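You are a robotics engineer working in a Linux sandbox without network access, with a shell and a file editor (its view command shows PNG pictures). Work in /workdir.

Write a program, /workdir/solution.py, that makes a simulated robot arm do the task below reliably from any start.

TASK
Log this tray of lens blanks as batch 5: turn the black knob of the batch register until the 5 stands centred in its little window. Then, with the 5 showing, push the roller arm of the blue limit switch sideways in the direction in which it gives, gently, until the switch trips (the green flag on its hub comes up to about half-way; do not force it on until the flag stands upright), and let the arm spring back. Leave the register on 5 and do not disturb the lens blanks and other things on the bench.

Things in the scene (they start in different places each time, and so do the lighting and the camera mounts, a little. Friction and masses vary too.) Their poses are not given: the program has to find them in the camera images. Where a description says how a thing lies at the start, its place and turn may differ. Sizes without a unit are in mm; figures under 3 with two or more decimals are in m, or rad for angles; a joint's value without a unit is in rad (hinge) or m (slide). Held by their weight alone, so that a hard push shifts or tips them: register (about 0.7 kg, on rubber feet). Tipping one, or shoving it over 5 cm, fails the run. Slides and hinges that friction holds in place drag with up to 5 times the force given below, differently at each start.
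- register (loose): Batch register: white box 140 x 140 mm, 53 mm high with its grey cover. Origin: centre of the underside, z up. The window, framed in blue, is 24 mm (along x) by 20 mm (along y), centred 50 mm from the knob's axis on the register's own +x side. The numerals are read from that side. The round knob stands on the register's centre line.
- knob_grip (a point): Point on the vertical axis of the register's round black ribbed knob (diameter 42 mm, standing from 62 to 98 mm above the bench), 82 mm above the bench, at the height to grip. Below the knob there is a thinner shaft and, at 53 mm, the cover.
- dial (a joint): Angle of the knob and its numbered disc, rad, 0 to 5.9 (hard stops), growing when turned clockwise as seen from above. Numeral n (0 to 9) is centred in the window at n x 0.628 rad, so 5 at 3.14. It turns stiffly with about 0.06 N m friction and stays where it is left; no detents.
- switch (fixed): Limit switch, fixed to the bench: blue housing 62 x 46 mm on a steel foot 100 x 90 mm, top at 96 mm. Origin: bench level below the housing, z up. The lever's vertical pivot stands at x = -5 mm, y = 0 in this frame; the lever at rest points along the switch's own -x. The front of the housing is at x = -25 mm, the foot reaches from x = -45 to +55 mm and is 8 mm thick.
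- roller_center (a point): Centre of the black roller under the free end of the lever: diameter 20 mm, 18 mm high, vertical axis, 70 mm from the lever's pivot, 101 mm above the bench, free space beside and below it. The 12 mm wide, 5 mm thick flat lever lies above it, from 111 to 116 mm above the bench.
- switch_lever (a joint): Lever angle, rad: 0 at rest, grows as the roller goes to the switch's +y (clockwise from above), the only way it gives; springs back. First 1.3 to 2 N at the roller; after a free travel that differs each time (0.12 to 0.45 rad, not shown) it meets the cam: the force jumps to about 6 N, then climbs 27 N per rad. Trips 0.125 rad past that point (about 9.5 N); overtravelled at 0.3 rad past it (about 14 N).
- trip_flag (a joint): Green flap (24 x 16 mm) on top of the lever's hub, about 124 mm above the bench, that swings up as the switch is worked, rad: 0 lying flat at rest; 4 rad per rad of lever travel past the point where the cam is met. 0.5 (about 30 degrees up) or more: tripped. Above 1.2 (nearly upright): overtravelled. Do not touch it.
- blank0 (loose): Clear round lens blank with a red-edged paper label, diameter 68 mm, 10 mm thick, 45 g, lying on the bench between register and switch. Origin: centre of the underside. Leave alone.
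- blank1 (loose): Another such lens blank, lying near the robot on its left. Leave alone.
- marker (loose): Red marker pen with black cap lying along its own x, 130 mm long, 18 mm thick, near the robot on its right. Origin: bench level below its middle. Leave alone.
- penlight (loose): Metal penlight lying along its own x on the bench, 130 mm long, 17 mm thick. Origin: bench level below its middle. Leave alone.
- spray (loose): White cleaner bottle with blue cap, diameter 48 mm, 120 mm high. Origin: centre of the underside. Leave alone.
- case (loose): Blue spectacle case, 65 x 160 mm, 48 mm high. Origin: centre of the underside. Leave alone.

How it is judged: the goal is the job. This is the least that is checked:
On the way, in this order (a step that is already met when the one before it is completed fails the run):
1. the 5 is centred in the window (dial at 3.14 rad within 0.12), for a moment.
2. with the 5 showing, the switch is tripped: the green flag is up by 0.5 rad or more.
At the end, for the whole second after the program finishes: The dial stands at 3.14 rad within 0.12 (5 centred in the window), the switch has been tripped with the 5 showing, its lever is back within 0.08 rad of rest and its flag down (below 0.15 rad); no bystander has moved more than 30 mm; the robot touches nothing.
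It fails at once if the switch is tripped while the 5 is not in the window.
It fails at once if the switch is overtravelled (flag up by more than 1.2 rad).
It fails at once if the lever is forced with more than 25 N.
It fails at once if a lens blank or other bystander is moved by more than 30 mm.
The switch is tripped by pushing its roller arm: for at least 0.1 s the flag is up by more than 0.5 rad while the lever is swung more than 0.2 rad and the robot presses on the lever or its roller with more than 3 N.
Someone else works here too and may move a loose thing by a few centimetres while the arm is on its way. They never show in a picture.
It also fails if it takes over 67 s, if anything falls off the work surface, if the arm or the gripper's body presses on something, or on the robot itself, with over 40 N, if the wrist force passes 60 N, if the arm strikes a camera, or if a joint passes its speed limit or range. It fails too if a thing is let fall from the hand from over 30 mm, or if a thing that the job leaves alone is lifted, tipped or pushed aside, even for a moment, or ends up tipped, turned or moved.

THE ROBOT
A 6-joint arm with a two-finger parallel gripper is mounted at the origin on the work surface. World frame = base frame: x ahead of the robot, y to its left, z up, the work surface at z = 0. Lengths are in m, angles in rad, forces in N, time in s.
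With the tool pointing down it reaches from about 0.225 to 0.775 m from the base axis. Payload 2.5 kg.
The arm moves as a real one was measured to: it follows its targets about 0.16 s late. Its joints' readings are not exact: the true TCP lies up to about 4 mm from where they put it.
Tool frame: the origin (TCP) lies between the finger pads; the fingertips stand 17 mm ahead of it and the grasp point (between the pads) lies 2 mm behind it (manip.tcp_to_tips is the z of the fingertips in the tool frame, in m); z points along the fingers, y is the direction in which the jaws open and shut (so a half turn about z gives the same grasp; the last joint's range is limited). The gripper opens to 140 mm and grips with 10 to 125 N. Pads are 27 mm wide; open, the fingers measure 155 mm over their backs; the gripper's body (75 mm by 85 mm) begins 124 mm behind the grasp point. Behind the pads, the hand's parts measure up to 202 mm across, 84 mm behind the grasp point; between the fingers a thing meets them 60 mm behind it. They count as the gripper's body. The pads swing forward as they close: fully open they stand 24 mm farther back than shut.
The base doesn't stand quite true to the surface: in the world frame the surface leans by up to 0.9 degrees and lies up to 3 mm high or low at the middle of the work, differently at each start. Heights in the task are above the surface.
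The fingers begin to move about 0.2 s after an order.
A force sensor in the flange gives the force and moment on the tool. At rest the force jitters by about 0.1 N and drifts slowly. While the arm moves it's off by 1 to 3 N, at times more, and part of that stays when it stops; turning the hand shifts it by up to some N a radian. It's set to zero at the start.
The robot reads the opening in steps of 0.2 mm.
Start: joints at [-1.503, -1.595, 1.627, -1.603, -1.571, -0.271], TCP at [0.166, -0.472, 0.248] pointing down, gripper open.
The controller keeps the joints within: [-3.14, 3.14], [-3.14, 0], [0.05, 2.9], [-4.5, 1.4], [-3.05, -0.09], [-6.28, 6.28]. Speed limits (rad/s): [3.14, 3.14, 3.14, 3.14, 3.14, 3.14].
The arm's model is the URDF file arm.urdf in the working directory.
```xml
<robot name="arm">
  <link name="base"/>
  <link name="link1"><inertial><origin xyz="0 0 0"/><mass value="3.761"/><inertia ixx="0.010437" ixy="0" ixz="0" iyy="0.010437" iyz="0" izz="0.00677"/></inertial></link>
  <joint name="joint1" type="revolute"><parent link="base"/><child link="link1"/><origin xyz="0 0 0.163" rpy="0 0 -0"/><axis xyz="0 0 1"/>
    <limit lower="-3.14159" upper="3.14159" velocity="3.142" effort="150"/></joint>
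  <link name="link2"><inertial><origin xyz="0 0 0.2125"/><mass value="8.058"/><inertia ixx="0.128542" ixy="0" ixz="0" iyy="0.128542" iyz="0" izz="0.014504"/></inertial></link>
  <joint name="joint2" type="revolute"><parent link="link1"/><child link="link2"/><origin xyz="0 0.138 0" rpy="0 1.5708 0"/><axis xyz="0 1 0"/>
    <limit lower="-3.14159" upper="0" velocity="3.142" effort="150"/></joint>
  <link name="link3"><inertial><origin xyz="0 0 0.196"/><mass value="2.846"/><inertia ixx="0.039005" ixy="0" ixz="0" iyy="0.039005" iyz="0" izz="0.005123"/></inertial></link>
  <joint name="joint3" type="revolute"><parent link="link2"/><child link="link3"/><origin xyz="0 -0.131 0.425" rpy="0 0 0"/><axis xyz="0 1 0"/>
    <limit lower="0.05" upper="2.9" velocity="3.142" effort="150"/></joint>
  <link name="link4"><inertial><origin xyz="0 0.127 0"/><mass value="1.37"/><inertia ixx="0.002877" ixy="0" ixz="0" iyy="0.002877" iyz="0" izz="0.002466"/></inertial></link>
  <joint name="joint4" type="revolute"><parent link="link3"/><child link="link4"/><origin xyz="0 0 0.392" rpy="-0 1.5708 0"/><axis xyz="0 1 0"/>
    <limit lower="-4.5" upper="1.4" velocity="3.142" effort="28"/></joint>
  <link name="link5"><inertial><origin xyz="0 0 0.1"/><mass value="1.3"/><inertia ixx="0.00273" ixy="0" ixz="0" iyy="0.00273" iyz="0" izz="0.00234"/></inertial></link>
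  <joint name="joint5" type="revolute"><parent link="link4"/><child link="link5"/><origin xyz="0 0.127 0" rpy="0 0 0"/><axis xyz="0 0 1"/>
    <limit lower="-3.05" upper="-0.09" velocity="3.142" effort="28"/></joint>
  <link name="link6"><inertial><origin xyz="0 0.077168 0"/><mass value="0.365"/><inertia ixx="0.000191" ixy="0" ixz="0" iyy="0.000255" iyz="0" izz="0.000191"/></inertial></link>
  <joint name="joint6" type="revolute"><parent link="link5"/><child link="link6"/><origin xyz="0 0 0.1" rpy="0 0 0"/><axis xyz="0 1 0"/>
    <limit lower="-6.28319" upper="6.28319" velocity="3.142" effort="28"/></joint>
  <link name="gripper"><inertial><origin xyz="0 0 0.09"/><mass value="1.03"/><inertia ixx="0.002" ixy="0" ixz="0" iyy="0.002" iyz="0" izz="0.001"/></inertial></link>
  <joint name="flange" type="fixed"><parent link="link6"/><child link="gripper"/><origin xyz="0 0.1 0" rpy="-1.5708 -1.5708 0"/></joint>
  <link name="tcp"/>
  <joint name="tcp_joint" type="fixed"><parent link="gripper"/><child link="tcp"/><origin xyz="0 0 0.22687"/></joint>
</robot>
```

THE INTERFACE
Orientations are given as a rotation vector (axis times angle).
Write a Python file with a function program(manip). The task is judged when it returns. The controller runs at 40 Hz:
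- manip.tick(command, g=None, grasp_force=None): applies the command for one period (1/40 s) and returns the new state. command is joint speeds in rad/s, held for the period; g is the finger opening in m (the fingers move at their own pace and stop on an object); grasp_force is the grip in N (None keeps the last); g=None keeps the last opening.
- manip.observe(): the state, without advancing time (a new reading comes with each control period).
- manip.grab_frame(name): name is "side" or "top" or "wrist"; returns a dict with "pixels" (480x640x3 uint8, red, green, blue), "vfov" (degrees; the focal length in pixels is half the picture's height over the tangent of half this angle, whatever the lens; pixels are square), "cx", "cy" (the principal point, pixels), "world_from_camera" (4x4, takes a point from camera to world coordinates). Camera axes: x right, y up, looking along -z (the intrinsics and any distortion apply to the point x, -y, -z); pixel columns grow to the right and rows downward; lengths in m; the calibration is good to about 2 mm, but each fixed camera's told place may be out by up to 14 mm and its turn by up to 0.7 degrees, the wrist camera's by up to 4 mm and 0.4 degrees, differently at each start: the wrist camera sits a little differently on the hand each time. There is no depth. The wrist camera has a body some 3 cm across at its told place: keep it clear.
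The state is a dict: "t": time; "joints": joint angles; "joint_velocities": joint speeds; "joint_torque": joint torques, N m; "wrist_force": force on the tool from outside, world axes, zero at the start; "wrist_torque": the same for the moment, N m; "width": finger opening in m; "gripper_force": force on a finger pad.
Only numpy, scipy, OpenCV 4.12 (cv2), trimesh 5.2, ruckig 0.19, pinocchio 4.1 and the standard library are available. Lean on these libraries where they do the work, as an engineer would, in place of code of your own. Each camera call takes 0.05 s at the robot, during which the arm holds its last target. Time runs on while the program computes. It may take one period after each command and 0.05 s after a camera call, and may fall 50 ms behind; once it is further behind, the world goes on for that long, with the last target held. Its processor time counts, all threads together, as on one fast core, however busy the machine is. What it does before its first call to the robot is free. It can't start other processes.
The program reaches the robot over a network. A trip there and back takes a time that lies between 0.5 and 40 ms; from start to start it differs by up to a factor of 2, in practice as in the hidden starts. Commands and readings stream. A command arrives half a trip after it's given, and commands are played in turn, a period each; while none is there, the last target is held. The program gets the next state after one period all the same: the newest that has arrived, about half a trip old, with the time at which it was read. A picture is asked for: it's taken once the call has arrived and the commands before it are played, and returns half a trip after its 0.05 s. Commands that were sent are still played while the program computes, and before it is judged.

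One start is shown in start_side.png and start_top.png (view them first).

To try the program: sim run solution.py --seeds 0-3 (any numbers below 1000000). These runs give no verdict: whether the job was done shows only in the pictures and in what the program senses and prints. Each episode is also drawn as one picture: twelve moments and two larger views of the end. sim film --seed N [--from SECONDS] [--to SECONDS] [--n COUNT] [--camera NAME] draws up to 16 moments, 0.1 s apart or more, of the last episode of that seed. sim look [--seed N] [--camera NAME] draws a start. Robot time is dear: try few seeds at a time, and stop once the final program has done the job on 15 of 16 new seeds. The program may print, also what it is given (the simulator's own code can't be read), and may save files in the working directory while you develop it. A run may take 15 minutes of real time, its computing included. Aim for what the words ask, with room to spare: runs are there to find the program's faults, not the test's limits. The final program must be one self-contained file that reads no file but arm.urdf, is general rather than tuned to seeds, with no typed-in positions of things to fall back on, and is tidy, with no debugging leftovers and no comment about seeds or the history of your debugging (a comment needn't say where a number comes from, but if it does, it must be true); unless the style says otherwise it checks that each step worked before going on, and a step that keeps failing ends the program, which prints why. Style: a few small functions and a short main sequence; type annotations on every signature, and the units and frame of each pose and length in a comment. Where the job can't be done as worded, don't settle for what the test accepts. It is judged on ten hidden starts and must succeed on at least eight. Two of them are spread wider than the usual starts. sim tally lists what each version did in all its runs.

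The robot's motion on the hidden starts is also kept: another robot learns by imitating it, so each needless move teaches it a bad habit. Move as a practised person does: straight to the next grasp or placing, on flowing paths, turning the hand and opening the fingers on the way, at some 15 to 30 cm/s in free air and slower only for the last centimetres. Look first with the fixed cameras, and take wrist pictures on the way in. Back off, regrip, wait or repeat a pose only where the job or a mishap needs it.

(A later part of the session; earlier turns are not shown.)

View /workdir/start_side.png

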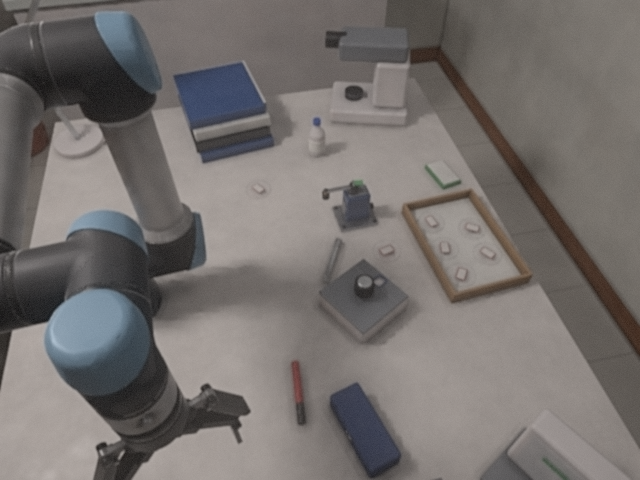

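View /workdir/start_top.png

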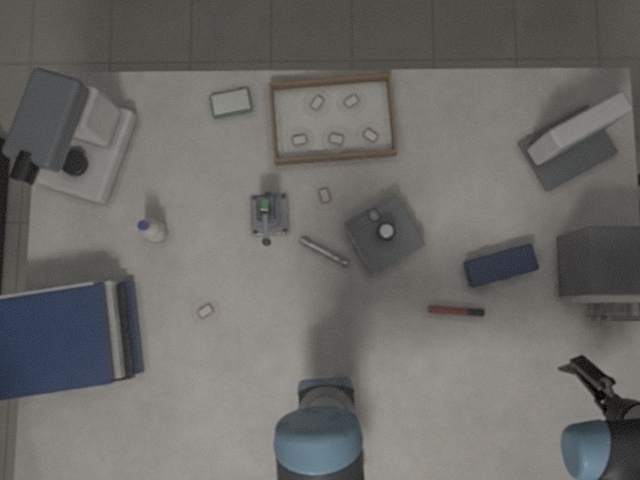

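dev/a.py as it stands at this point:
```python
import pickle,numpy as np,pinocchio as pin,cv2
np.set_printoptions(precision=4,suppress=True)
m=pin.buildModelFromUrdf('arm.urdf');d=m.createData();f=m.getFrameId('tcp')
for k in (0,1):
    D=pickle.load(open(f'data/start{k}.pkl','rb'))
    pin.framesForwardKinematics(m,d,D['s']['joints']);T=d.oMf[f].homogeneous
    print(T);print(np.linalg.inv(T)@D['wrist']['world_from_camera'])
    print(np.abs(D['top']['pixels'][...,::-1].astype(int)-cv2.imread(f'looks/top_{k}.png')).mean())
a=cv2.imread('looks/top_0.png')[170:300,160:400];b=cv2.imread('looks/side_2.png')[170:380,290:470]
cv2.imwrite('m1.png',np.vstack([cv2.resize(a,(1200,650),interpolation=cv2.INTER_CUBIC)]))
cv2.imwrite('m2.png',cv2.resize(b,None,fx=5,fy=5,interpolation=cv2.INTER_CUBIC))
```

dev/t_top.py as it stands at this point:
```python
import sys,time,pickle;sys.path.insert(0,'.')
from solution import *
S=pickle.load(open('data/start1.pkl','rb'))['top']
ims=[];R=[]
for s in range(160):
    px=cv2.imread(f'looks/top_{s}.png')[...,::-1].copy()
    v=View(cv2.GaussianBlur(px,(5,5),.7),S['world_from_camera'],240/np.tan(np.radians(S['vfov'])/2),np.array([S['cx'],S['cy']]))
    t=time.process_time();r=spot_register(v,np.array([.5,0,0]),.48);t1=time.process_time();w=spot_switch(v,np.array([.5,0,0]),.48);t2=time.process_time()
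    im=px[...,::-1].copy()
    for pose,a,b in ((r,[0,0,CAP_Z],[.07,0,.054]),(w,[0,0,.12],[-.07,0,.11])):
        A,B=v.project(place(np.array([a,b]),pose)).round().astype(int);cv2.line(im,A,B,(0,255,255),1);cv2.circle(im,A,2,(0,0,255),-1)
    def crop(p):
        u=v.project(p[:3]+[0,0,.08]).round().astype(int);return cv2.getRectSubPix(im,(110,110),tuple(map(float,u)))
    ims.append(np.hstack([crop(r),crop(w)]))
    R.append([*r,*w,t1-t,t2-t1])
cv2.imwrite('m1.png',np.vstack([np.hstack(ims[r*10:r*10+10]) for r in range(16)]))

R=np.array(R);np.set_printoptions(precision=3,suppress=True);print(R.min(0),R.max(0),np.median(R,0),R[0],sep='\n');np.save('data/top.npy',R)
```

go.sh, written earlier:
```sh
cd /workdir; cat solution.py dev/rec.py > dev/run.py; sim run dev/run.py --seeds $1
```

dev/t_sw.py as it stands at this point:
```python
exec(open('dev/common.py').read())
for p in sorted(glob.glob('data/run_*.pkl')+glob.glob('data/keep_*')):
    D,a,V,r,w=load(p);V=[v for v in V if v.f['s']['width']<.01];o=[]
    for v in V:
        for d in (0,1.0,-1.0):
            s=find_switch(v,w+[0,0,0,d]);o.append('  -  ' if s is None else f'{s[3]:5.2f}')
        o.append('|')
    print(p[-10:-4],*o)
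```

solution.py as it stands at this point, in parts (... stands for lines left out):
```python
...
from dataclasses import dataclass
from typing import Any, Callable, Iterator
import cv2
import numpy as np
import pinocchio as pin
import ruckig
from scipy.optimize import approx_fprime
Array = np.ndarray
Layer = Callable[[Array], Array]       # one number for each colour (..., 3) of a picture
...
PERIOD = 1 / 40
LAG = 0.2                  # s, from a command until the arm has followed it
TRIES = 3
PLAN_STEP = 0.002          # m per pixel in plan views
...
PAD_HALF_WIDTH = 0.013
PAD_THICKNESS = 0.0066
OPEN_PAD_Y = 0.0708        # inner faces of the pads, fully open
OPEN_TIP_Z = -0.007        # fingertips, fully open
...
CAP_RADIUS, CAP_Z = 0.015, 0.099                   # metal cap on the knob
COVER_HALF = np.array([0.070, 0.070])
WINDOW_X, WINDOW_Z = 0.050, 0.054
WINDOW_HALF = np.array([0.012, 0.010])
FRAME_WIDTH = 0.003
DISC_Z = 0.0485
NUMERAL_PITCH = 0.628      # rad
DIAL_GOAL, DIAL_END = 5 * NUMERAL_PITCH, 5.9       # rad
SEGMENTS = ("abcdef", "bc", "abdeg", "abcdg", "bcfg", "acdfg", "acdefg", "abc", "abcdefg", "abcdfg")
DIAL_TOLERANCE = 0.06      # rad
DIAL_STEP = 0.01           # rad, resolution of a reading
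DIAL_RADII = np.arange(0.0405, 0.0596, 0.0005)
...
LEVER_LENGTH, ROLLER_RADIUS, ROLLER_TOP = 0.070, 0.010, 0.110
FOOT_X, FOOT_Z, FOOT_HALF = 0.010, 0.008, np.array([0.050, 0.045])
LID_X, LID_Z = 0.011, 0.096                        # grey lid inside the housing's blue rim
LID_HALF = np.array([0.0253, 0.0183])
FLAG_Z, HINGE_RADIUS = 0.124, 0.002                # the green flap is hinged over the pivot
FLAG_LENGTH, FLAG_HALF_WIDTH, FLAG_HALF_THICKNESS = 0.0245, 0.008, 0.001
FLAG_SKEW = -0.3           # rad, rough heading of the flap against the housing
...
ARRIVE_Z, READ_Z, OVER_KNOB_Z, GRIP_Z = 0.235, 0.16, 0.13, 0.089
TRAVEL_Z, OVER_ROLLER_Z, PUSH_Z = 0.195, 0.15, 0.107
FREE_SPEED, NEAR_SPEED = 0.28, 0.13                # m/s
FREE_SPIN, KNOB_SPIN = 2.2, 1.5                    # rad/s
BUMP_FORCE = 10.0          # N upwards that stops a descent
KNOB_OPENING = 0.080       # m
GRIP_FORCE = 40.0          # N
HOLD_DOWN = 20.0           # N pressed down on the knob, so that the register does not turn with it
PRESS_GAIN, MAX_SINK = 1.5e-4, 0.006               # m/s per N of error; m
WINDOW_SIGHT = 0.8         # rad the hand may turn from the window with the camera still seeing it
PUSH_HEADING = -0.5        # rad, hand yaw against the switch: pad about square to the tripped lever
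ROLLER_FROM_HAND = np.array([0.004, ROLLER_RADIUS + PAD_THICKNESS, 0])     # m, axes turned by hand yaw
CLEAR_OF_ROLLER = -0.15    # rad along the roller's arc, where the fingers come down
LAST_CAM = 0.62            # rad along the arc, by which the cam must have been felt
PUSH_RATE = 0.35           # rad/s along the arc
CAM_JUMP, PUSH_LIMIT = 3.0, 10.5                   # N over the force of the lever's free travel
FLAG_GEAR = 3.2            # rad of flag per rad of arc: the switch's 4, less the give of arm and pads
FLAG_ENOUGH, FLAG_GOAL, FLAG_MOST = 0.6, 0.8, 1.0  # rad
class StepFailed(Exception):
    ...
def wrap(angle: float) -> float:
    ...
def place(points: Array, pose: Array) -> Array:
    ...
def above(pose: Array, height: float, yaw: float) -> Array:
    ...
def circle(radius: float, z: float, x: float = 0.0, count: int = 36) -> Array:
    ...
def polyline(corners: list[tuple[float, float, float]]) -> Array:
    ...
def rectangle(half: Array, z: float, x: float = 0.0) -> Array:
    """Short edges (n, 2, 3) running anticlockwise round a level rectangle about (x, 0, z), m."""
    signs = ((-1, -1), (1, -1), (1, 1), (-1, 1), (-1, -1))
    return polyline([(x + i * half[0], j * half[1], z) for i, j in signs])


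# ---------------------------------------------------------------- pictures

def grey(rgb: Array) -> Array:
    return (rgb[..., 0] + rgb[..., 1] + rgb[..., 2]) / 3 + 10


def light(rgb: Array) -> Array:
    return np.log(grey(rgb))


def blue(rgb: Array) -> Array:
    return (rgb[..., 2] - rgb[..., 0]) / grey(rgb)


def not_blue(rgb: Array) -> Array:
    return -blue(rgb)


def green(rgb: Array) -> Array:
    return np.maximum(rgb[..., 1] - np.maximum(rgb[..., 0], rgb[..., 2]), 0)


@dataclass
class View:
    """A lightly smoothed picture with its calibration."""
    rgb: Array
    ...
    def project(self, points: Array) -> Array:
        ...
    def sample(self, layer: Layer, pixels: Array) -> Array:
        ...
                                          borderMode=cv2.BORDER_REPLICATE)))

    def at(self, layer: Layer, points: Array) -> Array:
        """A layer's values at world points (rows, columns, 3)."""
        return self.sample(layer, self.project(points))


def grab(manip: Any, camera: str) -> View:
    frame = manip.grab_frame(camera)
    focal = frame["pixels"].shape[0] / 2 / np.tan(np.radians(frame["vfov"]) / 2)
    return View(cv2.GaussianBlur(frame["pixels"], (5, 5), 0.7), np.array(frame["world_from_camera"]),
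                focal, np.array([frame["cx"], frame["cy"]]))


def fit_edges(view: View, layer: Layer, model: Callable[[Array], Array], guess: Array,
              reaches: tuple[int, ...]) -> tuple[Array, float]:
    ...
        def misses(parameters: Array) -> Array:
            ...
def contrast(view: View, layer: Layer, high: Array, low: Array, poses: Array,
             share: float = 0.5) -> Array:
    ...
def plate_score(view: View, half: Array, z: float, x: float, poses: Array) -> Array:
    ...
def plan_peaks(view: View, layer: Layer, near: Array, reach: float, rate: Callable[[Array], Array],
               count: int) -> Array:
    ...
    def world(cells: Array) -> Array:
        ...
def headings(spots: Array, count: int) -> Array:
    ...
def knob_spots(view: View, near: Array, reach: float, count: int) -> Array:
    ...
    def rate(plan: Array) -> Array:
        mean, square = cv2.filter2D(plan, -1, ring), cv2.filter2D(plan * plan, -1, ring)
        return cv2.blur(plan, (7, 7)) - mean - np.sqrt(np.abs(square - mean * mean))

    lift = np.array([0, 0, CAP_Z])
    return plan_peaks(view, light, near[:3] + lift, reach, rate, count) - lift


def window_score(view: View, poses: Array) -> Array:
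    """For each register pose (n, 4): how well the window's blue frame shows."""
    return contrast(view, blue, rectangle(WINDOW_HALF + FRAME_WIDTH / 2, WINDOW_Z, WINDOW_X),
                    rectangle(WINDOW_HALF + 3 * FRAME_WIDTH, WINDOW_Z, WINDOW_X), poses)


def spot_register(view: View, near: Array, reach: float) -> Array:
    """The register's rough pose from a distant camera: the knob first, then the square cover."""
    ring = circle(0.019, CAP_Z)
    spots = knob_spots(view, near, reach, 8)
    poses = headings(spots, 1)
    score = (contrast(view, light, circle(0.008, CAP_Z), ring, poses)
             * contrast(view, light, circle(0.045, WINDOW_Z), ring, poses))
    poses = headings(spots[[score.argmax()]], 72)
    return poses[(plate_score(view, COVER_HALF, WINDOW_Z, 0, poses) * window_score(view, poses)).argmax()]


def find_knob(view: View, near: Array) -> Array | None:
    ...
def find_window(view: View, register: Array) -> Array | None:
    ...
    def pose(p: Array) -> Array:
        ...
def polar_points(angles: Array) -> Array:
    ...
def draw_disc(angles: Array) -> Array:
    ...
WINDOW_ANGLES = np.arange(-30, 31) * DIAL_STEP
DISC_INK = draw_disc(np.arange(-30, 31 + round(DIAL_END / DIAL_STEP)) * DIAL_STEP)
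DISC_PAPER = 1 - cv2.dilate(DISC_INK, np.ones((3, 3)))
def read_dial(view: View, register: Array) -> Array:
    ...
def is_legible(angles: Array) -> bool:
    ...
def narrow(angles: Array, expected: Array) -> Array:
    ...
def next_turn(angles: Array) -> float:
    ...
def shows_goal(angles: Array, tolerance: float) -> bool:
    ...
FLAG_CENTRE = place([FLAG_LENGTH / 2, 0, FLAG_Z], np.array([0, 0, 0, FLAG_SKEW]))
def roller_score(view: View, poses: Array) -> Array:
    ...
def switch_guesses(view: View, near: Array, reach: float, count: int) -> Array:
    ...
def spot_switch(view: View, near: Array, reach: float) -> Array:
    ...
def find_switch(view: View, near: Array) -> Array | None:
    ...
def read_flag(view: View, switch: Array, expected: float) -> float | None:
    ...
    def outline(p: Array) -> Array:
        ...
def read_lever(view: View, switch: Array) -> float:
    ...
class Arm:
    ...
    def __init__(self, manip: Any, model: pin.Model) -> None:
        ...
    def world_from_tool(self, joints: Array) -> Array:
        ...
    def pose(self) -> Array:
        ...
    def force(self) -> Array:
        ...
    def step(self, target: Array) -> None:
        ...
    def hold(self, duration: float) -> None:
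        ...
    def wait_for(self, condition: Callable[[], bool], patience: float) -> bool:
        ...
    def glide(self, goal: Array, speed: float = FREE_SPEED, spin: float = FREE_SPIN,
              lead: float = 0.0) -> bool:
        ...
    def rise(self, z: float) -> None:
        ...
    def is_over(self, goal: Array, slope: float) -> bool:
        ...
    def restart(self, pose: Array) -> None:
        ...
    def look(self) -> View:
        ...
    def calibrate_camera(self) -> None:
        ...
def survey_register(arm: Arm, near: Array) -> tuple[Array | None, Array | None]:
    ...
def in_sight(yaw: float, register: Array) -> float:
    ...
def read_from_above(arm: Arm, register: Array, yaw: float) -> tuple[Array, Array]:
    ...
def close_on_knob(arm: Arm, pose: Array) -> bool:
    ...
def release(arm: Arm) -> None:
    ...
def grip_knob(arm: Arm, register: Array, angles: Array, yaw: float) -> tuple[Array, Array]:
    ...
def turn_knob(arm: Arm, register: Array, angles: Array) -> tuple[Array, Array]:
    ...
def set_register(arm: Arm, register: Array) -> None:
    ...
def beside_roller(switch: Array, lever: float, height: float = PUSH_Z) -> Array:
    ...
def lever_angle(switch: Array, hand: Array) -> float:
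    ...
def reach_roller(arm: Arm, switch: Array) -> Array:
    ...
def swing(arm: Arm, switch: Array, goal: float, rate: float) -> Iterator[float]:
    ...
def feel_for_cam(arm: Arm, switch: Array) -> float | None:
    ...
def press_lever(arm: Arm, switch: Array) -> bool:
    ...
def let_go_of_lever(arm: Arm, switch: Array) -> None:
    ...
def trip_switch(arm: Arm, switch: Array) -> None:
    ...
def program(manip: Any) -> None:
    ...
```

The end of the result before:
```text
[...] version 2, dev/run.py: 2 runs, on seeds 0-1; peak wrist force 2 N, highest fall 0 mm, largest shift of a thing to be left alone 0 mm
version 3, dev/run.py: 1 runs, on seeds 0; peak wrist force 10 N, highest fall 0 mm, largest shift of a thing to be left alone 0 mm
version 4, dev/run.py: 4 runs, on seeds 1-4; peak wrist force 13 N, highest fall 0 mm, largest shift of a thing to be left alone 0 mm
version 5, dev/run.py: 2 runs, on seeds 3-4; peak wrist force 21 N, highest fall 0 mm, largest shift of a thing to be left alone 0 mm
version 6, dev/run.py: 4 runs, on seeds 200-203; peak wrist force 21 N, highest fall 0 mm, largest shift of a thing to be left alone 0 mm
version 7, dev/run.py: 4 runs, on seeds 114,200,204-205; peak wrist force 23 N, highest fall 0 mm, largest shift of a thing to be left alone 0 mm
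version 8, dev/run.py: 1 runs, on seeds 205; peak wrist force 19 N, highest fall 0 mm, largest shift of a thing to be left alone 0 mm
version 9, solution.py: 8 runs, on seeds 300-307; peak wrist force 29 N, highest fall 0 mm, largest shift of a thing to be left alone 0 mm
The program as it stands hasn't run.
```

```bash
cd /workdir && sed -n 315,490p solution.py; cat dev/t_dial.py; cat dev/rec.py; cat dev/an.py
```

```text
    ink = np.zeros((len(DIAL_RADII), len(angles)), np.float32)
    for numeral, names in enumerate(SEGMENTS):
        local = polar_points(angles - numeral * NUMERAL_PITCH)[..., :2] - [WINDOW_X, 0]
        for bar in (bars[name] for name in names):
            outside = (np.abs(local - bar[:2]) - bar[2:]).max(-1) - stroke
            ink = np.maximum(ink, np.clip(0.5 - outside / 0.0012, 0, 1).astype(np.float32))
    return ink


WINDOW_ANGLES = np.arange(-30, 31) * DIAL_STEP
DISC_INK = draw_disc(np.arange(-30, 31 + round(DIAL_END / DIAL_STEP)) * DIAL_STEP)
DISC_PAPER = 1 - cv2.dilate(DISC_INK, np.ones((3, 3)))


def read_dial(view: View, register: Array) -> Array:
    """The dial angles (rad) that agree with what the window shows, the likeliest first.

    What lies in the frame's shadow counts as neither ink nor paper, so a half-hidden numeral gives
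    several angles rather than a wrong one.
    """
    points = polar_points(WINDOW_ANGLES)[1:-1]
    eye = place(view.pose[:3, 3] - register[:3], np.array([0, 0, 0, -register[3]]))
    through = points + (eye - points) * (WINDOW_Z - DISC_Z) / (eye[2] - DISC_Z)
    visible = np.all([np.abs(p[..., :2] - [WINDOW_X, 0]) < WINDOW_HALF - margin
                      for p, margin in ((points, 0.0), (through, 0.0008))], axis=(0, 3)).astype(np.float32)
    seen = view.at(grey, place(points, register))
    level = seen / np.percentile(seen[visible > 0], 90)
    ridge = level / np.maximum(cv2.morphologyEx(level * visible, cv2.MORPH_CLOSE, np.ones((9, 9))), 0.01)
    surely_ink = np.clip(np.maximum((0.8 - ridge) / 0.25, (0.3 - level) / 0.1), 0, 1)
    surely_paper = np.clip(np.minimum((level - 0.5) / 0.2, (ridge - 0.7) / 0.2), 0, 1)
    cost = sum(cv2.matchTemplate(drawn, np.float32(against * visible), cv2.TM_CCORR)
               for drawn, against in ((DISC_INK, surely_paper), (DISC_PAPER, surely_ink))).min(0)
    order = np.argsort(cost)
    return order[cost[order] < 1.1 * cost.min() + 11] * DIAL_STEP


def is_legible(angles: Array) -> bool:
    """Whether the possible dial angles (rad) all mean the same numeral."""
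    return bool(np.ptp(angles) < 0.1)


def narrow(angles: Array, expected: Array) -> Array:
    """Those of the dial angles that agree with an earlier reading; all of them if none does."""
    agree = np.abs(angles[:, None] - expected).min(1) < 0.25
    return angles[agree] if agree.any() else angles


def next_turn(angles: Array) -> float:
    """The clockwise turn (rad) to the 5 or, if the window can't be read, to a whole numeral."""
    if is_legible(angles):
        return DIAL_GOAL - angles[0]
    turns = np.r_[-63:-9, 10:64] * DIAL_STEP
    ends = angles + turns[:, None]
    off_centre = np.abs(ends - NUMERAL_PITCH * np.round(ends / NUMERAL_PITCH)).mean(1)
    travel = np.abs(turns) + np.abs(DIAL_GOAL - ends).mean(1)
    past_stop = (np.maximum(-ends, 0) + np.maximum(ends - DIAL_END, 0)).max(1)
    return float(turns[np.argmin(5 * off_centre + travel + 20 * past_stop)])


def shows_goal(angles: Array, tolerance: float) -> bool:
    """Whether the 5 is surely centred within a tolerance (rad)."""
    return is_legible(angles) and abs(angles[0] - DIAL_GOAL) < tolerance


# ---------------------------------------------------------------- the switch in pictures

FLAG_CENTRE = place([FLAG_LENGTH / 2, 0, FLAG_Z], np.array([0, 0, 0, FLAG_SKEW]))


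def roller_score(view: View, poses: Array) -> Array:
    """For each pose (n, 4) of the lever: how well the black roller shows."""
    roller, clear = (circle(radius, ROLLER_TOP, -LEVER_LENGTH, 12) for radius in (0.006, 0.02))
    return contrast(view, light, clear, roller, poses)


def switch_guesses(view: View, near: Array, reach: float, count: int) -> Array:
    """Poses (n, 4) of the switch that put its flap on one of the greenest spots."""
    poses = headings(plan_peaks(view, green, near[:3] + [0, 0, FLAG_Z], reach,
                                lambda plan: cv2.blur(plan, (9, 9)), count), 120)
    poses[:, :3] = place(-FLAG_CENTRE, poses)
    return poses


def spot_switch(view: View, near: Array, reach: float) -> Array:
    """The switch's rough pose from a distant camera: green flap, blue rim, black roller, foot."""
    poses = switch_guesses(view, near, reach, 3)
    flap, beside = (circle(radius, 0, count=12) + FLAG_CENTRE for radius in (0.004, 0.022))
    rim, around = (rectangle(LID_HALF + margin, LID_Z, LID_X) for margin in (0.0025, 0.04))
    score = (contrast(view, green, flap, beside, poses)
             * (contrast(view, blue, rim, around, poses) + 0.1)
             * (roller_score(view, poses) + 0.05)
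             * (plate_score(view, FOOT_HALF, FOOT_Z, FOOT_X, poses) + 0.05))
    return poses[score.argmax()]


def find_switch(view: View, near: Array) -> Array | None:
    """The switch's pose measured on the edge of its lid, if the flap lies as it should there.

    Lid and flap look much the same turned half round; the roller and the earlier heading decide.
    """
    poses = switch_guesses(view, near, 0.08, 1)
    rim, inside, lid = (rectangle(LID_HALF + margin, LID_Z, LID_X) for margin in (0.0025, -0.004, 0))
    score = (contrast(view, blue, rim, inside, poses, 0.75) * (roller_score(view, poses) + 0.1)
             * (1.3 + np.cos(poses[:, 3] - near[3])))
    rough = poses[score.argmax()]
    switch, share = fit_edges(view, not_blue, lambda pose: place(lid, pose), rough, (12, 6, 3, 2))
    found = share > 0.6 and abs(switch[2]) < 0.02 and read_flag(view, switch, 0.0) is not None
    return switch if found else None


def read_flag(view: View, switch: Array, expected: float) -> float | None:
    """How far the flag is up (rad), from its foreshortening; coarse below some 0.4 rad."""
    def outline(p: Array) -> Array:
        """p is a small shift (x, y) and turn of the hinge, and the cosine of the flag's angle."""
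        cos, sin = p[3], np.sqrt(max(1 - p[3] ** 2, 0))
        hinge = (HINGE_RADIUS * cos - FLAG_HALF_THICKNESS * sin, FLAG_Z + HINGE_RADIUS * sin)
        tip = (FLAG_LENGTH * cos + FLAG_HALF_THICKNESS * sin, FLAG_Z + FLAG_LENGTH * sin)
        corners = ((hinge, -1), (tip, -1), (tip, 1), (hinge, 1), (hinge, -1))
        edges = polyline([(x, side * FLAG_HALF_WIDTH, z) for (x, z), side in corners])
        return place(edges, switch + [p[0], p[1], 0, FLAG_SKEW + p[2]])

    guess = np.array([0, 0, 0, np.cos(max(expected, 0.4))])
    fit, share = fit_edges(view, green, outline, guess, (20, 8, 4, 2))
    if share < 0.6 or np.hypot(fit[0], fit[1]) > 0.005:
        return None
    return float(np.arccos(np.clip(fit[3], 0, 1)))


def read_lever(view: View, switch: Array) -> float:
    """The lever's angle (rad), from where the roller shows."""
    angles = np.arange(-0.2, 0.7, 0.01)
    score = roller_score(view, switch - np.outer(angles, [0, 0, 0, 1]))
    return float(np.median(angles[score > 0.6 * score.max()]))


# ---------------------------------------------------------------- the arm

class Arm:
    """Jerk-limited motion of the downward-pointing hand, and its camera."""

    def __init__(self, manip: Any, model: pin.Model) -> None:
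        self.manip, self.model, self.data = manip, model, model.createData()
        self.tcp = model.getFrameId("tcp")
        self.state = manip.observe()
        self.joints = np.array(self.state["joints"])       # as commanded
        self.target = self.pose()                          # the hand's pose as commanded
        self.opening: float | None = None                  # of the fingers, m
        self.press: float | None = None                    # upward wrist force to hold, N
        self.sink = 0.0                                    # m below the target, to hold that force
        self.mount = np.eye(4)                             # true camera to told camera, m
        self.finger_row = 0.0                              # wrist picture row where the fingers begin
        self.planner, self.plan = ruckig.Ruckig(4, PERIOD), ruckig.InputParameter(4)
        self.plan.current_position = self.target
        self.plan.max_acceleration, self.plan.max_jerk = [0.8, 0.8, 0.8, 7], [6, 6, 6, 50]    # m, rad, s
        self.plan.synchronization = ruckig.Synchronization.Phase

    def world_from_tool(self, joints: Array) -> Array:
        """The 4x4 transform (m) for joint angles (rad)."""
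        pin.framesForwardKinematics(self.model, self.data, joints)
        return self.data.oMf[self.tcp].homogeneous

    def pose(self) -> Array:
        """The hand's measured pose; the yaw counts whole turns."""
        joints = np.array(self.state["joints"])
        return np.append(self.world_from_tool(joints)[:3, 3], joints[0] - joints[5])

    def force(self) -> Array:
        """The force on the hand, world axes, N, with the sensor's offset in it."""
        return np.array(self.state["wrist_force"])

    def step(self, target: Array) -> None:
        """Command a pose for one period."""
        error = -HOLD_DOWN if self.press is None else self.press - self.force()[2]
        self.sink = float(np.clip(self.sink + PRESS_GAIN * error * PERIOD, 0, MAX_SINK))
        position = target[:3] - [0, 0, self.sink]
        rotation = pin.rpy.rpyToMatrix(np.pi, 0.0, target[3])
exec(open('dev/common.py').read())
import inspect
src=inspect.getsource(S.read_dial).replace("    order =","    global COST;COST=cost,(.5+.5*surely_ink-.5*surely_paper)*visible\n    order =");exec(src)
out=[(View(cv2.GaussianBlur(v.pixels,(5,5),.7),v.pose,v.focal,v.centre),wi,d+.02) for v,wi,d in pickle.load(open('data/dial0.pkl','rb'))]
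T={'315862':[.25,.25,.25,.04,3.04,3.04,3.04,3.12,3.14],'313503':[1.31,1.31,1.31,3.08,3.16,3.16,3.15],'308592':[.38,.38,.38,.61,2.59,2.59,2.59,3.08,3.17,3.16,3.14],'313591':[1.12]*3+[3.04,3.06,3.07,3.08,3.09,3.09]}
for key,ds in T.items():
    D,a,V,r,w=load(f'data/keep_{key}.pkl')
    for v,d in zip(V,ds):out.append((v,find_window(v,find_knob(v,r)),d))
ims=[];n=0
for j,(v,wi,d) in enumerate(out):
    an=read_dial(v,wi);c,ink=COST;th=np.arange(len(c))*.01;near=np.abs(th-d)<.05;n+=is_legible(an)
    m=c[np.abs(th-d)>.1].min()-c[near].min()
    if m<-2 or (abs(d/.628-round(d/.628))<.17 and m<22):print(j,f"true {d:.2f} best {an[0]:.2f} ctrue {c[near].min():5.1f} margin {m:5.1f} leg {is_legible(an)} turn {next_turn(an):.2f}",'BAD' if np.abs(an-d).min()>.05 else '')
    i=round(d/.01);im=cv2.resize((np.vstack([ink,DISC_INK[1:-1,i:i+61]])*255).astype(np.uint8),None,fx=2.5,fy=2.5);ims.append(im)
print(n,len(out));sheet(ims[-39:],13,'m1.png')

import pickle as _pk
class _Rec:
    def __init__(s,m):s.m=m;s.log=[];s.frames=[];s.s=m.observe();s.tcp_to_tips=m.tcp_to_tips
    def observe(s):return s.m.observe()
    def tick(s,c,g=None,f=None):
        s.s=s.m.tick(c,g,f);s.log.append(dict(s.s,c=np.array(c),g=g));return s.s
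    def grab_frame(s,n):
        f=s.m.grab_frame(n);s.frames.append(dict(f,cam=n,s=s.s,tag=f"{s.s['t']:.1f}"));return f
_program=program
def program(manip):
    r=_Rec(manip)
    try:_program(r)
    finally:
        key=f"{r.frames[0]['world_from_camera'][0,3]*1e6:.0f}";print('KEY',key)
        _pk.dump(dict(log=r.log,frames=r.frames),open(f'data/run_{key}.pkl','wb'))
exec(open('dev/common.py').read())
rows=[];plots=[]
def plot(t,ys,cols,lo,hi,W=950,H=150,T=22,marks=()):
    im=np.full((H,W,3),255,np.uint8)
    for k in range(T):cv2.line(im,(int(k/T*W),0),(int(k/T*W),H),(225,225,225))
    for m in marks:cv2.line(im,(int(m/T*W),H-12),(int(m/T*W),H),(0,0,0),2)
    y0=int(H-(0-lo)/(hi-lo)*H);cv2.line(im,(0,y0),(W,y0),(170,170,170))
    for y,c in zip(ys,cols):cv2.polylines(im,[np.c_[t/T*W,H-(y-lo)/(hi-lo)*H].astype(np.int32)],False,c,1,cv2.LINE_AA)
    return cv2.rectangle(im,(0,0),(W-1,H-1),(0,0,0))
for key in sys.argv[1:]:
    D,a,V,r,w=load(f'data/run_{key}.pkl');print('==',key,r,w);ims=[];sw=None
    for v in V:
        a.state=v.f['s'];h=a.pose()
        if v.f['s']['width']>.03:
            k=find_knob(v,r);wi=None if k is None else find_window(v,k);an=None if wi is None else read_dial(v,wi)
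            print(v.f['tag'],'hand',h.round(3),'knob',None if k is None else k[:3],None if wi is None else (round(wi[3],3),an[:1],is_legible(an)),round(v.f['s']['width'],3))
            if k is not None:r=k
            if wi is not None:ims.append(patch(v,wi,.05,.054,.017,130))
        else:
            s=find_switch(v,w);sw=s if s is not None and (sw is None or h[2]>.14) else sw
            print(v.f['tag'],'hand',h.round(3),'sw',s,None if sw is None else (read_flag(v,sw,.78),round(read_lever(v,sw),2),round(lever_angle(sw,h),3)))
            if sw is not None and h[2]<.125:ims.append(patch(v,sw+[0,0,0,FLAG_SKEW],.008,.124,.025,130))
    rows+=(ims+[ims[0]*0]*12)[:12]
    L=D['log'];t=np.array([l['t'] for l in L]);P=[]
    for l in L:a.state=l;P.append(a.pose())
    P=np.array(P);Vv=np.gradient(P,t,axis=0);F=np.array([l['wrist_force'] for l in L]);Tq=np.array([l['wrist_torque'][2] for l in L])
    mk=[v.f['s']['t'] for v in V]
    plots.append(np.hstack([plot(t,[np.linalg.norm(Vv[:,:3],axis=1),P[:,2],np.abs(Vv[:,3])/10,np.array([l['width'] for l in L])],[(0,0,255),(255,0,0),(0,160,0),(0,160,220)],0,.35,marks=mk),plot(t,[*F.T,Tq*30],[(0,0,255),(0,160,0),(255,0,0),(0,0,0)],-20,20)]))
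sheet(rows,12,'m1.png');cv2.imwrite('m2.png',np.vstack(plots))
```

```bash
cd /workdir && python - <<'E'
s=open('solution.py').read()
old=s[s.index('def window_score'):s.index('def spot_register')]
new='''def window_score(view: View, poses: Array) -> Array:
    """For each register pose (n, 4): how well the window shows, a blue frame round a lighter disc."""
    disc, frame, cover = (rectangle(WINDOW_HALF + margin, WINDOW_Z, WINDOW_X)
                          for margin in (-0.005, FRAME_WIDTH / 2, 3 * FRAME_WIDTH))
    return ((contrast(view, blue, frame, cover, poses, 1.0) + 0.01)
            * (contrast(view, light, disc, frame, poses, 1.0) + 0.05))


'''
s=s.replace(old,new)
s=s.replace('''def grey(rgb: Array) -> Array:
    return''','''def grey(rgb: Array) -> Array:
    """Brightness, kept clear of zero."""
    return''').replace('''def light(rgb: Array) -> Array:
    return''','''def light(rgb: Array) -> Array:
    """Brightness on a scale on which contrasts do not depend on the lighting."""
    return''').replace('''def blue(rgb: Array) -> Array:
    return''','''def blue(rgb: Array) -> Array:
    """Blue over red, relative to the brightness."""
    return''').replace('''def not_blue(rgb: Array) -> Array:
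    return''','''def not_blue(rgb: Array) -> Array:
    """Red over blue, relative to the brightness."""
    return''').replace('''def green(rgb: Array) -> Array:
    return''','''def green(rgb: Array) -> Array:
    """Green over both other colours."""
    return''').replace('''def grab(manip: Any, camera: str) -> View:
''','''def grab(manip: Any, camera: str) -> View:
    """A new picture from a camera."""
''')
open('solution.py','w').write(s)
E
awk 'length>110' solution.py; python dev/t_top.py; python - <<'E'
import numpy as np
a=np.load('/workdir/data/top.npy');b=np.load('/workdir/data/top_old.npy')
d=a[:,:8]-b[:,:8];d[:,[3,7]]=(d[:,[3,7]]+np.pi)%(2*np.pi)-np.pi
print(np.abs(d).max(0)); print(np.nonzero(np.abs(d[:,3])>.2), np.nonzero(np.abs(d[:,7])>.3))
E
python dev/t_dial.py; cat dev/common.py; cat dev/t_w.py
```

```text
[ 0.41  -0.378  0.    -0.873  0.443 -0.371  0.    -0.89   0.07   0.009]
[0.694 0.34  0.    0.785 0.683 0.352 0.    1.047 0.139 0.024]
[ 0.55  -0.055  0.     0.     0.551  0.032  0.     0.     0.099  0.015]
[ 0.478  0.262  0.     0.     0.53  -0.072  0.     0.     0.083  0.017]
[0.         0.002      0.         0.08726646 0.002      0.002
 0.         0.05235988]
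(array([], dtype=int64),) (array([], dtype=int64),)
11 true 0.59 best 0.59 ctrue  14.8 margin  19.3 leg True turn 2.55 
13 true 0.26 best 1.53 ctrue  14.7 margin  -2.8 leg False turn 0.35 
17 true 0.27 best 1.54 ctrue  10.7 margin  -2.4 leg False turn 0.34 
36 true 2.83 best 0.51 ctrue   4.2 margin  -2.1 leg False turn 0.29 
50 true 4.59 best 0.20 ctrue  23.2 margin  -3.4 leg False turn -0.20 
54 true 4.99 best 4.98 ctrue  26.1 margin   5.5 leg False turn -0.58 
64 true 0.25 best 1.51 ctrue  14.4 margin  -2.5 leg False turn -0.25 
69 true 3.04 best 3.04 ctrue  19.0 margin  21.1 leg True turn 0.10 
76 true 3.08 best 3.08 ctrue  26.3 margin   3.8 leg False turn 0.10 
83 true 0.61 best 0.62 ctrue  12.1 margin  17.0 leg True turn 2.52 
87 true 3.08 best 3.08 ctrue  21.6 margin   5.5 leg False turn 0.10 
64 100
import sys,time,pickle,glob;sys.path.insert(0,'.')
from solution import *
import solution as S
np.set_printoptions(precision=4,suppress=True,linewidth=170)
class Fake:
    tcp_to_tips=.017
    def __init__(s,f):s.f=f
    def observe(s):return s.f['s']
    def grab_frame(s,n):return s.f
model=pin.buildModelFromUrdf('arm.urdf')
def load(p):
    D=pickle.load(open(p,'rb'));F=D['frames'];top=grab(Fake(F[0]),'');W=np.array([.5,0,0])
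    F=[f for f in F if f['cam']=='wrist'];a=Arm(Fake(F[0]),model);a.calibrate_camera();V=[]
    for f in F[1:]:a.manip=Fake(f);v=a.look();v.f=f;V.append(v)
    return D,a,V,spot_register(top,W,.48),spot_switch(top,W,.48)
def patch(v,pose,x,z,half,n):
    g=np.linspace(-half,half,n);P=np.stack([*np.meshgrid(g+x,g,indexing='ij'),np.full((n,n),z)],-1);return v.at(lambda c:c,place(P,pose))[...,::-1].astype(np.uint8)
def sheet(ims,n,name):
    ims=list(ims)
    while len(ims)%n:ims.append(ims[0]*0)
    cv2.imwrite(name,np.vstack([np.hstack(ims[i:i+n]) for i in range(0,len(ims),n)]))
import sys,time,pickle;sys.path.insert(0,'.')
from solution import *
np.set_printoptions(precision=4,suppress=True,linewidth=170)
class Fake:
    def __init__(s,f):s.f=f
    def observe(s):return s.f['s']
    def grab_frame(s,n):return s.f
model=pin.buildModelFromUrdf('arm.urdf')
for s in (0,1):
    D=pickle.load(open(f'data/p1_{s}.pkl','rb'));F=D['frames'];top=grab(Fake(F[0]),'');r=spot_register(top,np.array([.5,0,0]),.48);w=spot_switch(top,np.array([.5,0,0]),.48);print(r,w)
    a=Arm(Fake(F[2]),model);t=time.process_time();a.calibrate_camera();print(time.process_time()-t)
    for f in F[3:]:
        if f['cam']!='wrist':continue
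        a.manip=Fake(f);v=a.look();t=time.process_time()
        if f['tag'][0]=='s':
            k=find_switch(v,w);print(f['tag'],k,None if k is None else read_flag(v,k,0,.3),round(time.process_time()-t,3))
        else:
            k=find_knob(v,r);wi=None if k is None else find_window(v,k);an=None if wi is None else read_dial(v,wi)
            print(f['tag'],k,wi,an,round(time.process_time()-t,3))
```

```bash
cd /workdir && cat > dev/t_win.py <<'E'
exec(open('dev/common.py').read())
ms=[]
for p in sorted(glob.glob('data/run_*.pkl')+glob.glob('data/keep_*.pkl')):
    D,a,V,r,w=load(p)
    for v in V:
        if v.f['s']['width']<.03: continue
        k=find_knob(v,r)
        if k is None: print(p,v.f['tag'],'noknob');continue
        r=k
        poses=headings(k[None,:3],120);sc=window_score(v,poses);b=sc.argmax()
        far=np.abs(wrap(poses[:,3]-poses[b,3]))>.4
        wi=find_window(v,k)
        a.state=v.f['s']
        if wi is None: print(p,v.f['tag'],'nowin',round(wrap(a.pose()[3]-r[3]),2),round(sc[b]/sc[far].max(),1))
        else: ms.append(sc[b]/sc[far].max()); r[3]=wi[3]
print(len(ms),np.sort(ms)[:10])
E
python dev/t_win.py
```

```bash
cd /workdir && bash dev/go.sh 302-304,307
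```

```text
data/run_324552.pkl 6.9 nowin -0.8 1.9
97 [1.1839 1.5437 1.5437 1.5783 2.0872 2.0872 2.1211 2.1211 2.1855 2.2419]
```

```text
seed 302: ran (13.69 s, 0.21 s of it while the program computed)
  peaks (forces smoothed over 0.04 s; joint_speed as a share of its limit): {'wrist_N': 28.58, 'joint_speed': 0.47}
  printed:
    Register set: dial at 3.13 rad.
    Switch tripped: flag up by 0.74 rad.
    Lever back at -0.01 rad.
    KEY 312128
seed 303: ran (15.16 s)
  peaks (forces smoothed over 0.04 s; joint_speed as a share of its limit): {'wrist_N': 19.64, 'joint_speed': 0.69}
  printed:
    Register set: dial at 3.13 rad.
    Switch tripped: flag up by 0.76 rad.
    Lever back at 0.02 rad.
    KEY 339214
seed 304: ran (17.51 s, 0.05 s of it while the program computed)
  peaks (forces smoothed over 0.04 s; joint_speed as a share of its limit): {'wrist_N': 18.66, 'joint_speed': 0.7}
  printed:
    Register set: dial at 3.14 rad.
    Switch tripped: flag up by 0.70 rad.
    Lever back at -0.01 rad.
    KEY 311006
seed 307: ran (18.21 s)
  peaks (forces smoothed over 0.04 s; joint_speed as a share of its limit): {'wrist_N': 24.75, 'joint_speed': 0.7}
  printed:
    Register set: dial at 3.13 rad.
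    Switch tripped: flag up by 0.73 rad.
    Lever back at 0.00 rad.
    KEY 325915
seed 302 drawn, picture: /workdir/pics/film_32_302.png
seed 303 drawn, picture: /workdir/pics/film_32_303.png
seed 304 drawn, picture: /workdir/pics/film_32_304.png
seed 307 drawn, picture: /workdir/pics/film_32_307.png
4 run
```

```bash
cd /workdir && python dev/an.py 312128 339214 311006 325915
```

View /workdir/m2.png

View /workdir/m1.png

```text
== 312128 [ 0.49   -0.132   0.      0.3491] [0.6721 0.261  0.     0.0524]
2.4 hand [ 0.488 -0.134  0.197  0.312] knob [ 0.4747 -0.1273 -0.0042] (np.float64(0.389), array([1.88]), True) 0.08
2.9 hand [ 0.485 -0.13   0.15   0.493] knob [ 0.4748 -0.1277 -0.003 ] (np.float64(0.388), array([1.88]), True) 0.08
3.4 hand [ 0.477 -0.128  0.099  0.845] knob [ 0.4749 -0.1287 -0.0031] (np.float64(0.394), array([1.88]), True) 0.08
5.1 hand [ 0.475 -0.128  0.086 -0.361] knob [ 0.4762 -0.1282 -0.0005] (np.float64(0.387), array([3.08]), True) 0.04
5.9 hand [ 0.476 -0.128  0.123 -0.411] knob [ 0.4761 -0.128  -0.0014] (np.float64(0.387), array([3.13]), True) 0.08
7.5 hand [ 0.574  0.192  0.188 -0.44 ] sw [ 0.6613  0.2637  0.0048 -0.0004] (0.021931378072024093, -0.01, np.float64(-0.65))
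8.0 hand [ 0.589  0.234  0.184 -0.464] sw [0.6604 0.264  0.0062 0.0027] (0.24816632788700885, -0.01, np.float64(-0.269))
10.6 hand [ 0.586  0.281  0.114 -0.503] sw [ 0.6822  0.2649  0.0054 -3.1399] (0.7330174229185856, 0.33, np.float64(0.441))
12.3 hand [ 0.582  0.231  0.197 -0.503] sw [ 0.6606  0.2642  0.0047 -0.006 ] (0.2752254159082007, -0.0, np.float64(-0.298))
== 339214 [ 0.494  -0.172   0.     -0.0873] [0.5281 0.149  0.     0.0524]
2.2 hand [ 0.493 -0.174  0.197 -0.118] knob [ 0.4846 -0.1712 -0.0027] (np.float64(-0.108), array([0.72]), True) 0.08
3.1 hand [ 0.488 -0.172  0.14   1.023] knob [ 0.4844 -0.1715  0.0003] (np.float64(-0.087), array([0.72]), True) 0.08
3.7 hand [ 0.485 -0.172  0.102  1.507] knob [ 0.4844 -0.1715  0.0005] (np.float64(-0.104), array([0.72]), False) 0.08
6.1 hand [ 0.485 -0.172  0.089 -0.86 ] knob [ 0.4844 -0.1716  0.0005] (np.float64(-0.113), array([3.07]), False) 0.04
6.9 hand [ 0.485 -0.172  0.122 -0.908] knob [ 0.4846 -0.1718  0.0021] (np.float64(-0.11), array([3.13]), True) 0.08
8.3 hand [ 0.458  0.077  0.186 -0.552] sw None None
8.7 hand [ 0.451  0.121  0.181 -0.468] sw [0.5193 0.1476 0.0072 0.0393] (0.30167759719541676, -0.13, np.float64(-0.196))
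12.0 hand [ 0.447  0.168  0.114 -0.461] sw [0.5172 0.15   0.0016 0.0302] (0.7676472408415891, 0.3, np.float64(0.534))
13.8 hand [ 0.442  0.112  0.197 -0.461] sw [0.5195 0.1476 0.0069 0.03  ] (0.21966886288994933, 0.01, np.float64(-0.301))
== 311006 [0.572  0.364  0.     0.2618] [ 0.5282 -0.0806  0.     -0.576 ]
4.0 hand [0.568 0.363 0.197 0.239] knob [0.5724 0.3476 0.0032] (np.float64(0.25), array([1.52]), False) 0.08
4.3 hand [0.57  0.363 0.164 0.25 ] knob [0.5726 0.3476 0.0041] (np.float64(0.253), array([1.52]), False) 0.08
4.9 hand [0.572 0.35  0.105 0.249] knob [0.5725 0.3478 0.0037] (np.float64(0.251), array([0.27]), False) 0.08
6.0 hand [ 0.573  0.348  0.093 -0.062] knob [0.5731 0.3481 0.0049] (np.float64(0.248), array([0.56]), True) 0.04
9.5 hand [ 0.573  0.348  0.148 -0.901] knob [0.5729 0.3478 0.0051] (np.float64(0.249), array([3.14]), True) 0.08
11.3 hand [ 0.468 -0.014  0.189 -0.983] sw [ 0.5273 -0.0943 -0.0012 -0.626 ] (0.5224972659586473, -0.02, np.float64(0.476))
11.7 hand [ 0.45  -0.058  0.18  -1.075] sw [ 0.5284 -0.0946 -0.0029 -0.6234] (0.0, -0.05, np.float64(-0.041))
14.5 hand [ 0.479 -0.036  0.105 -1.122] sw [ 0.5275 -0.0943  0.0006 -0.6136] (0.686607823942234, 0.24, np.float64(0.461))
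16.2 hand [ 0.446 -0.076  0.188 -1.122] sw [ 0.528  -0.0945 -0.0012 -0.632 ] (0.0, -0.03, np.float64(-0.304))
== 325915 [0.576  0.16   0.     0.4363] [ 0.4878 -0.2795  0.      0.2618]
3.4 hand [0.572 0.159 0.197 0.406] knob [0.5725 0.1423 0.0003] (np.float64(0.431), array([4.64]), False) 0.08
3.6 hand [0.574 0.158 0.162 0.422] knob [0.5725 0.1421 0.0006] (np.float64(0.43), array([0.24]), False) 0.08
4.2 hand [0.573 0.145 0.102 0.42 ] knob [0.5731 0.1423 0.0022] (np.float64(0.433), array([4.64]), False) 0.08
5.2 hand [0.573 0.143 0.091 0.624] knob [0.5731 0.1421 0.0017] (np.float64(0.431), array([0.03]), True) 0.04
9.2 hand [ 0.573  0.142  0.145 -0.742] knob [0.5729 0.1421 0.0017] (np.float64(0.428), array([3.13]), True) 0.08
11.2 hand [ 0.439 -0.278  0.189 -0.262] sw [ 0.4847 -0.3014 -0.0029  0.3185] (0.17618938719006255, 0.03, np.float64(1.115))
11.7 hand [ 0.417 -0.331  0.177 -0.221] sw [ 0.486  -0.3018 -0.0033  0.3178] (0.29322706213743027, -0.01, np.float64(0.09))
15.0 hand [ 0.412 -0.298  0.104 -0.183] sw [ 0.4853 -0.3015 -0.0029  0.3179] (0.7368835361440119, 0.47, np.float64(0.592))
16.9 hand [ 0.422 -0.358  0.187 -0.182] sw [ 0.4864 -0.3024 -0.0008  0.3196] (0.1967752530114367, 0.01, np.float64(-0.284))
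```

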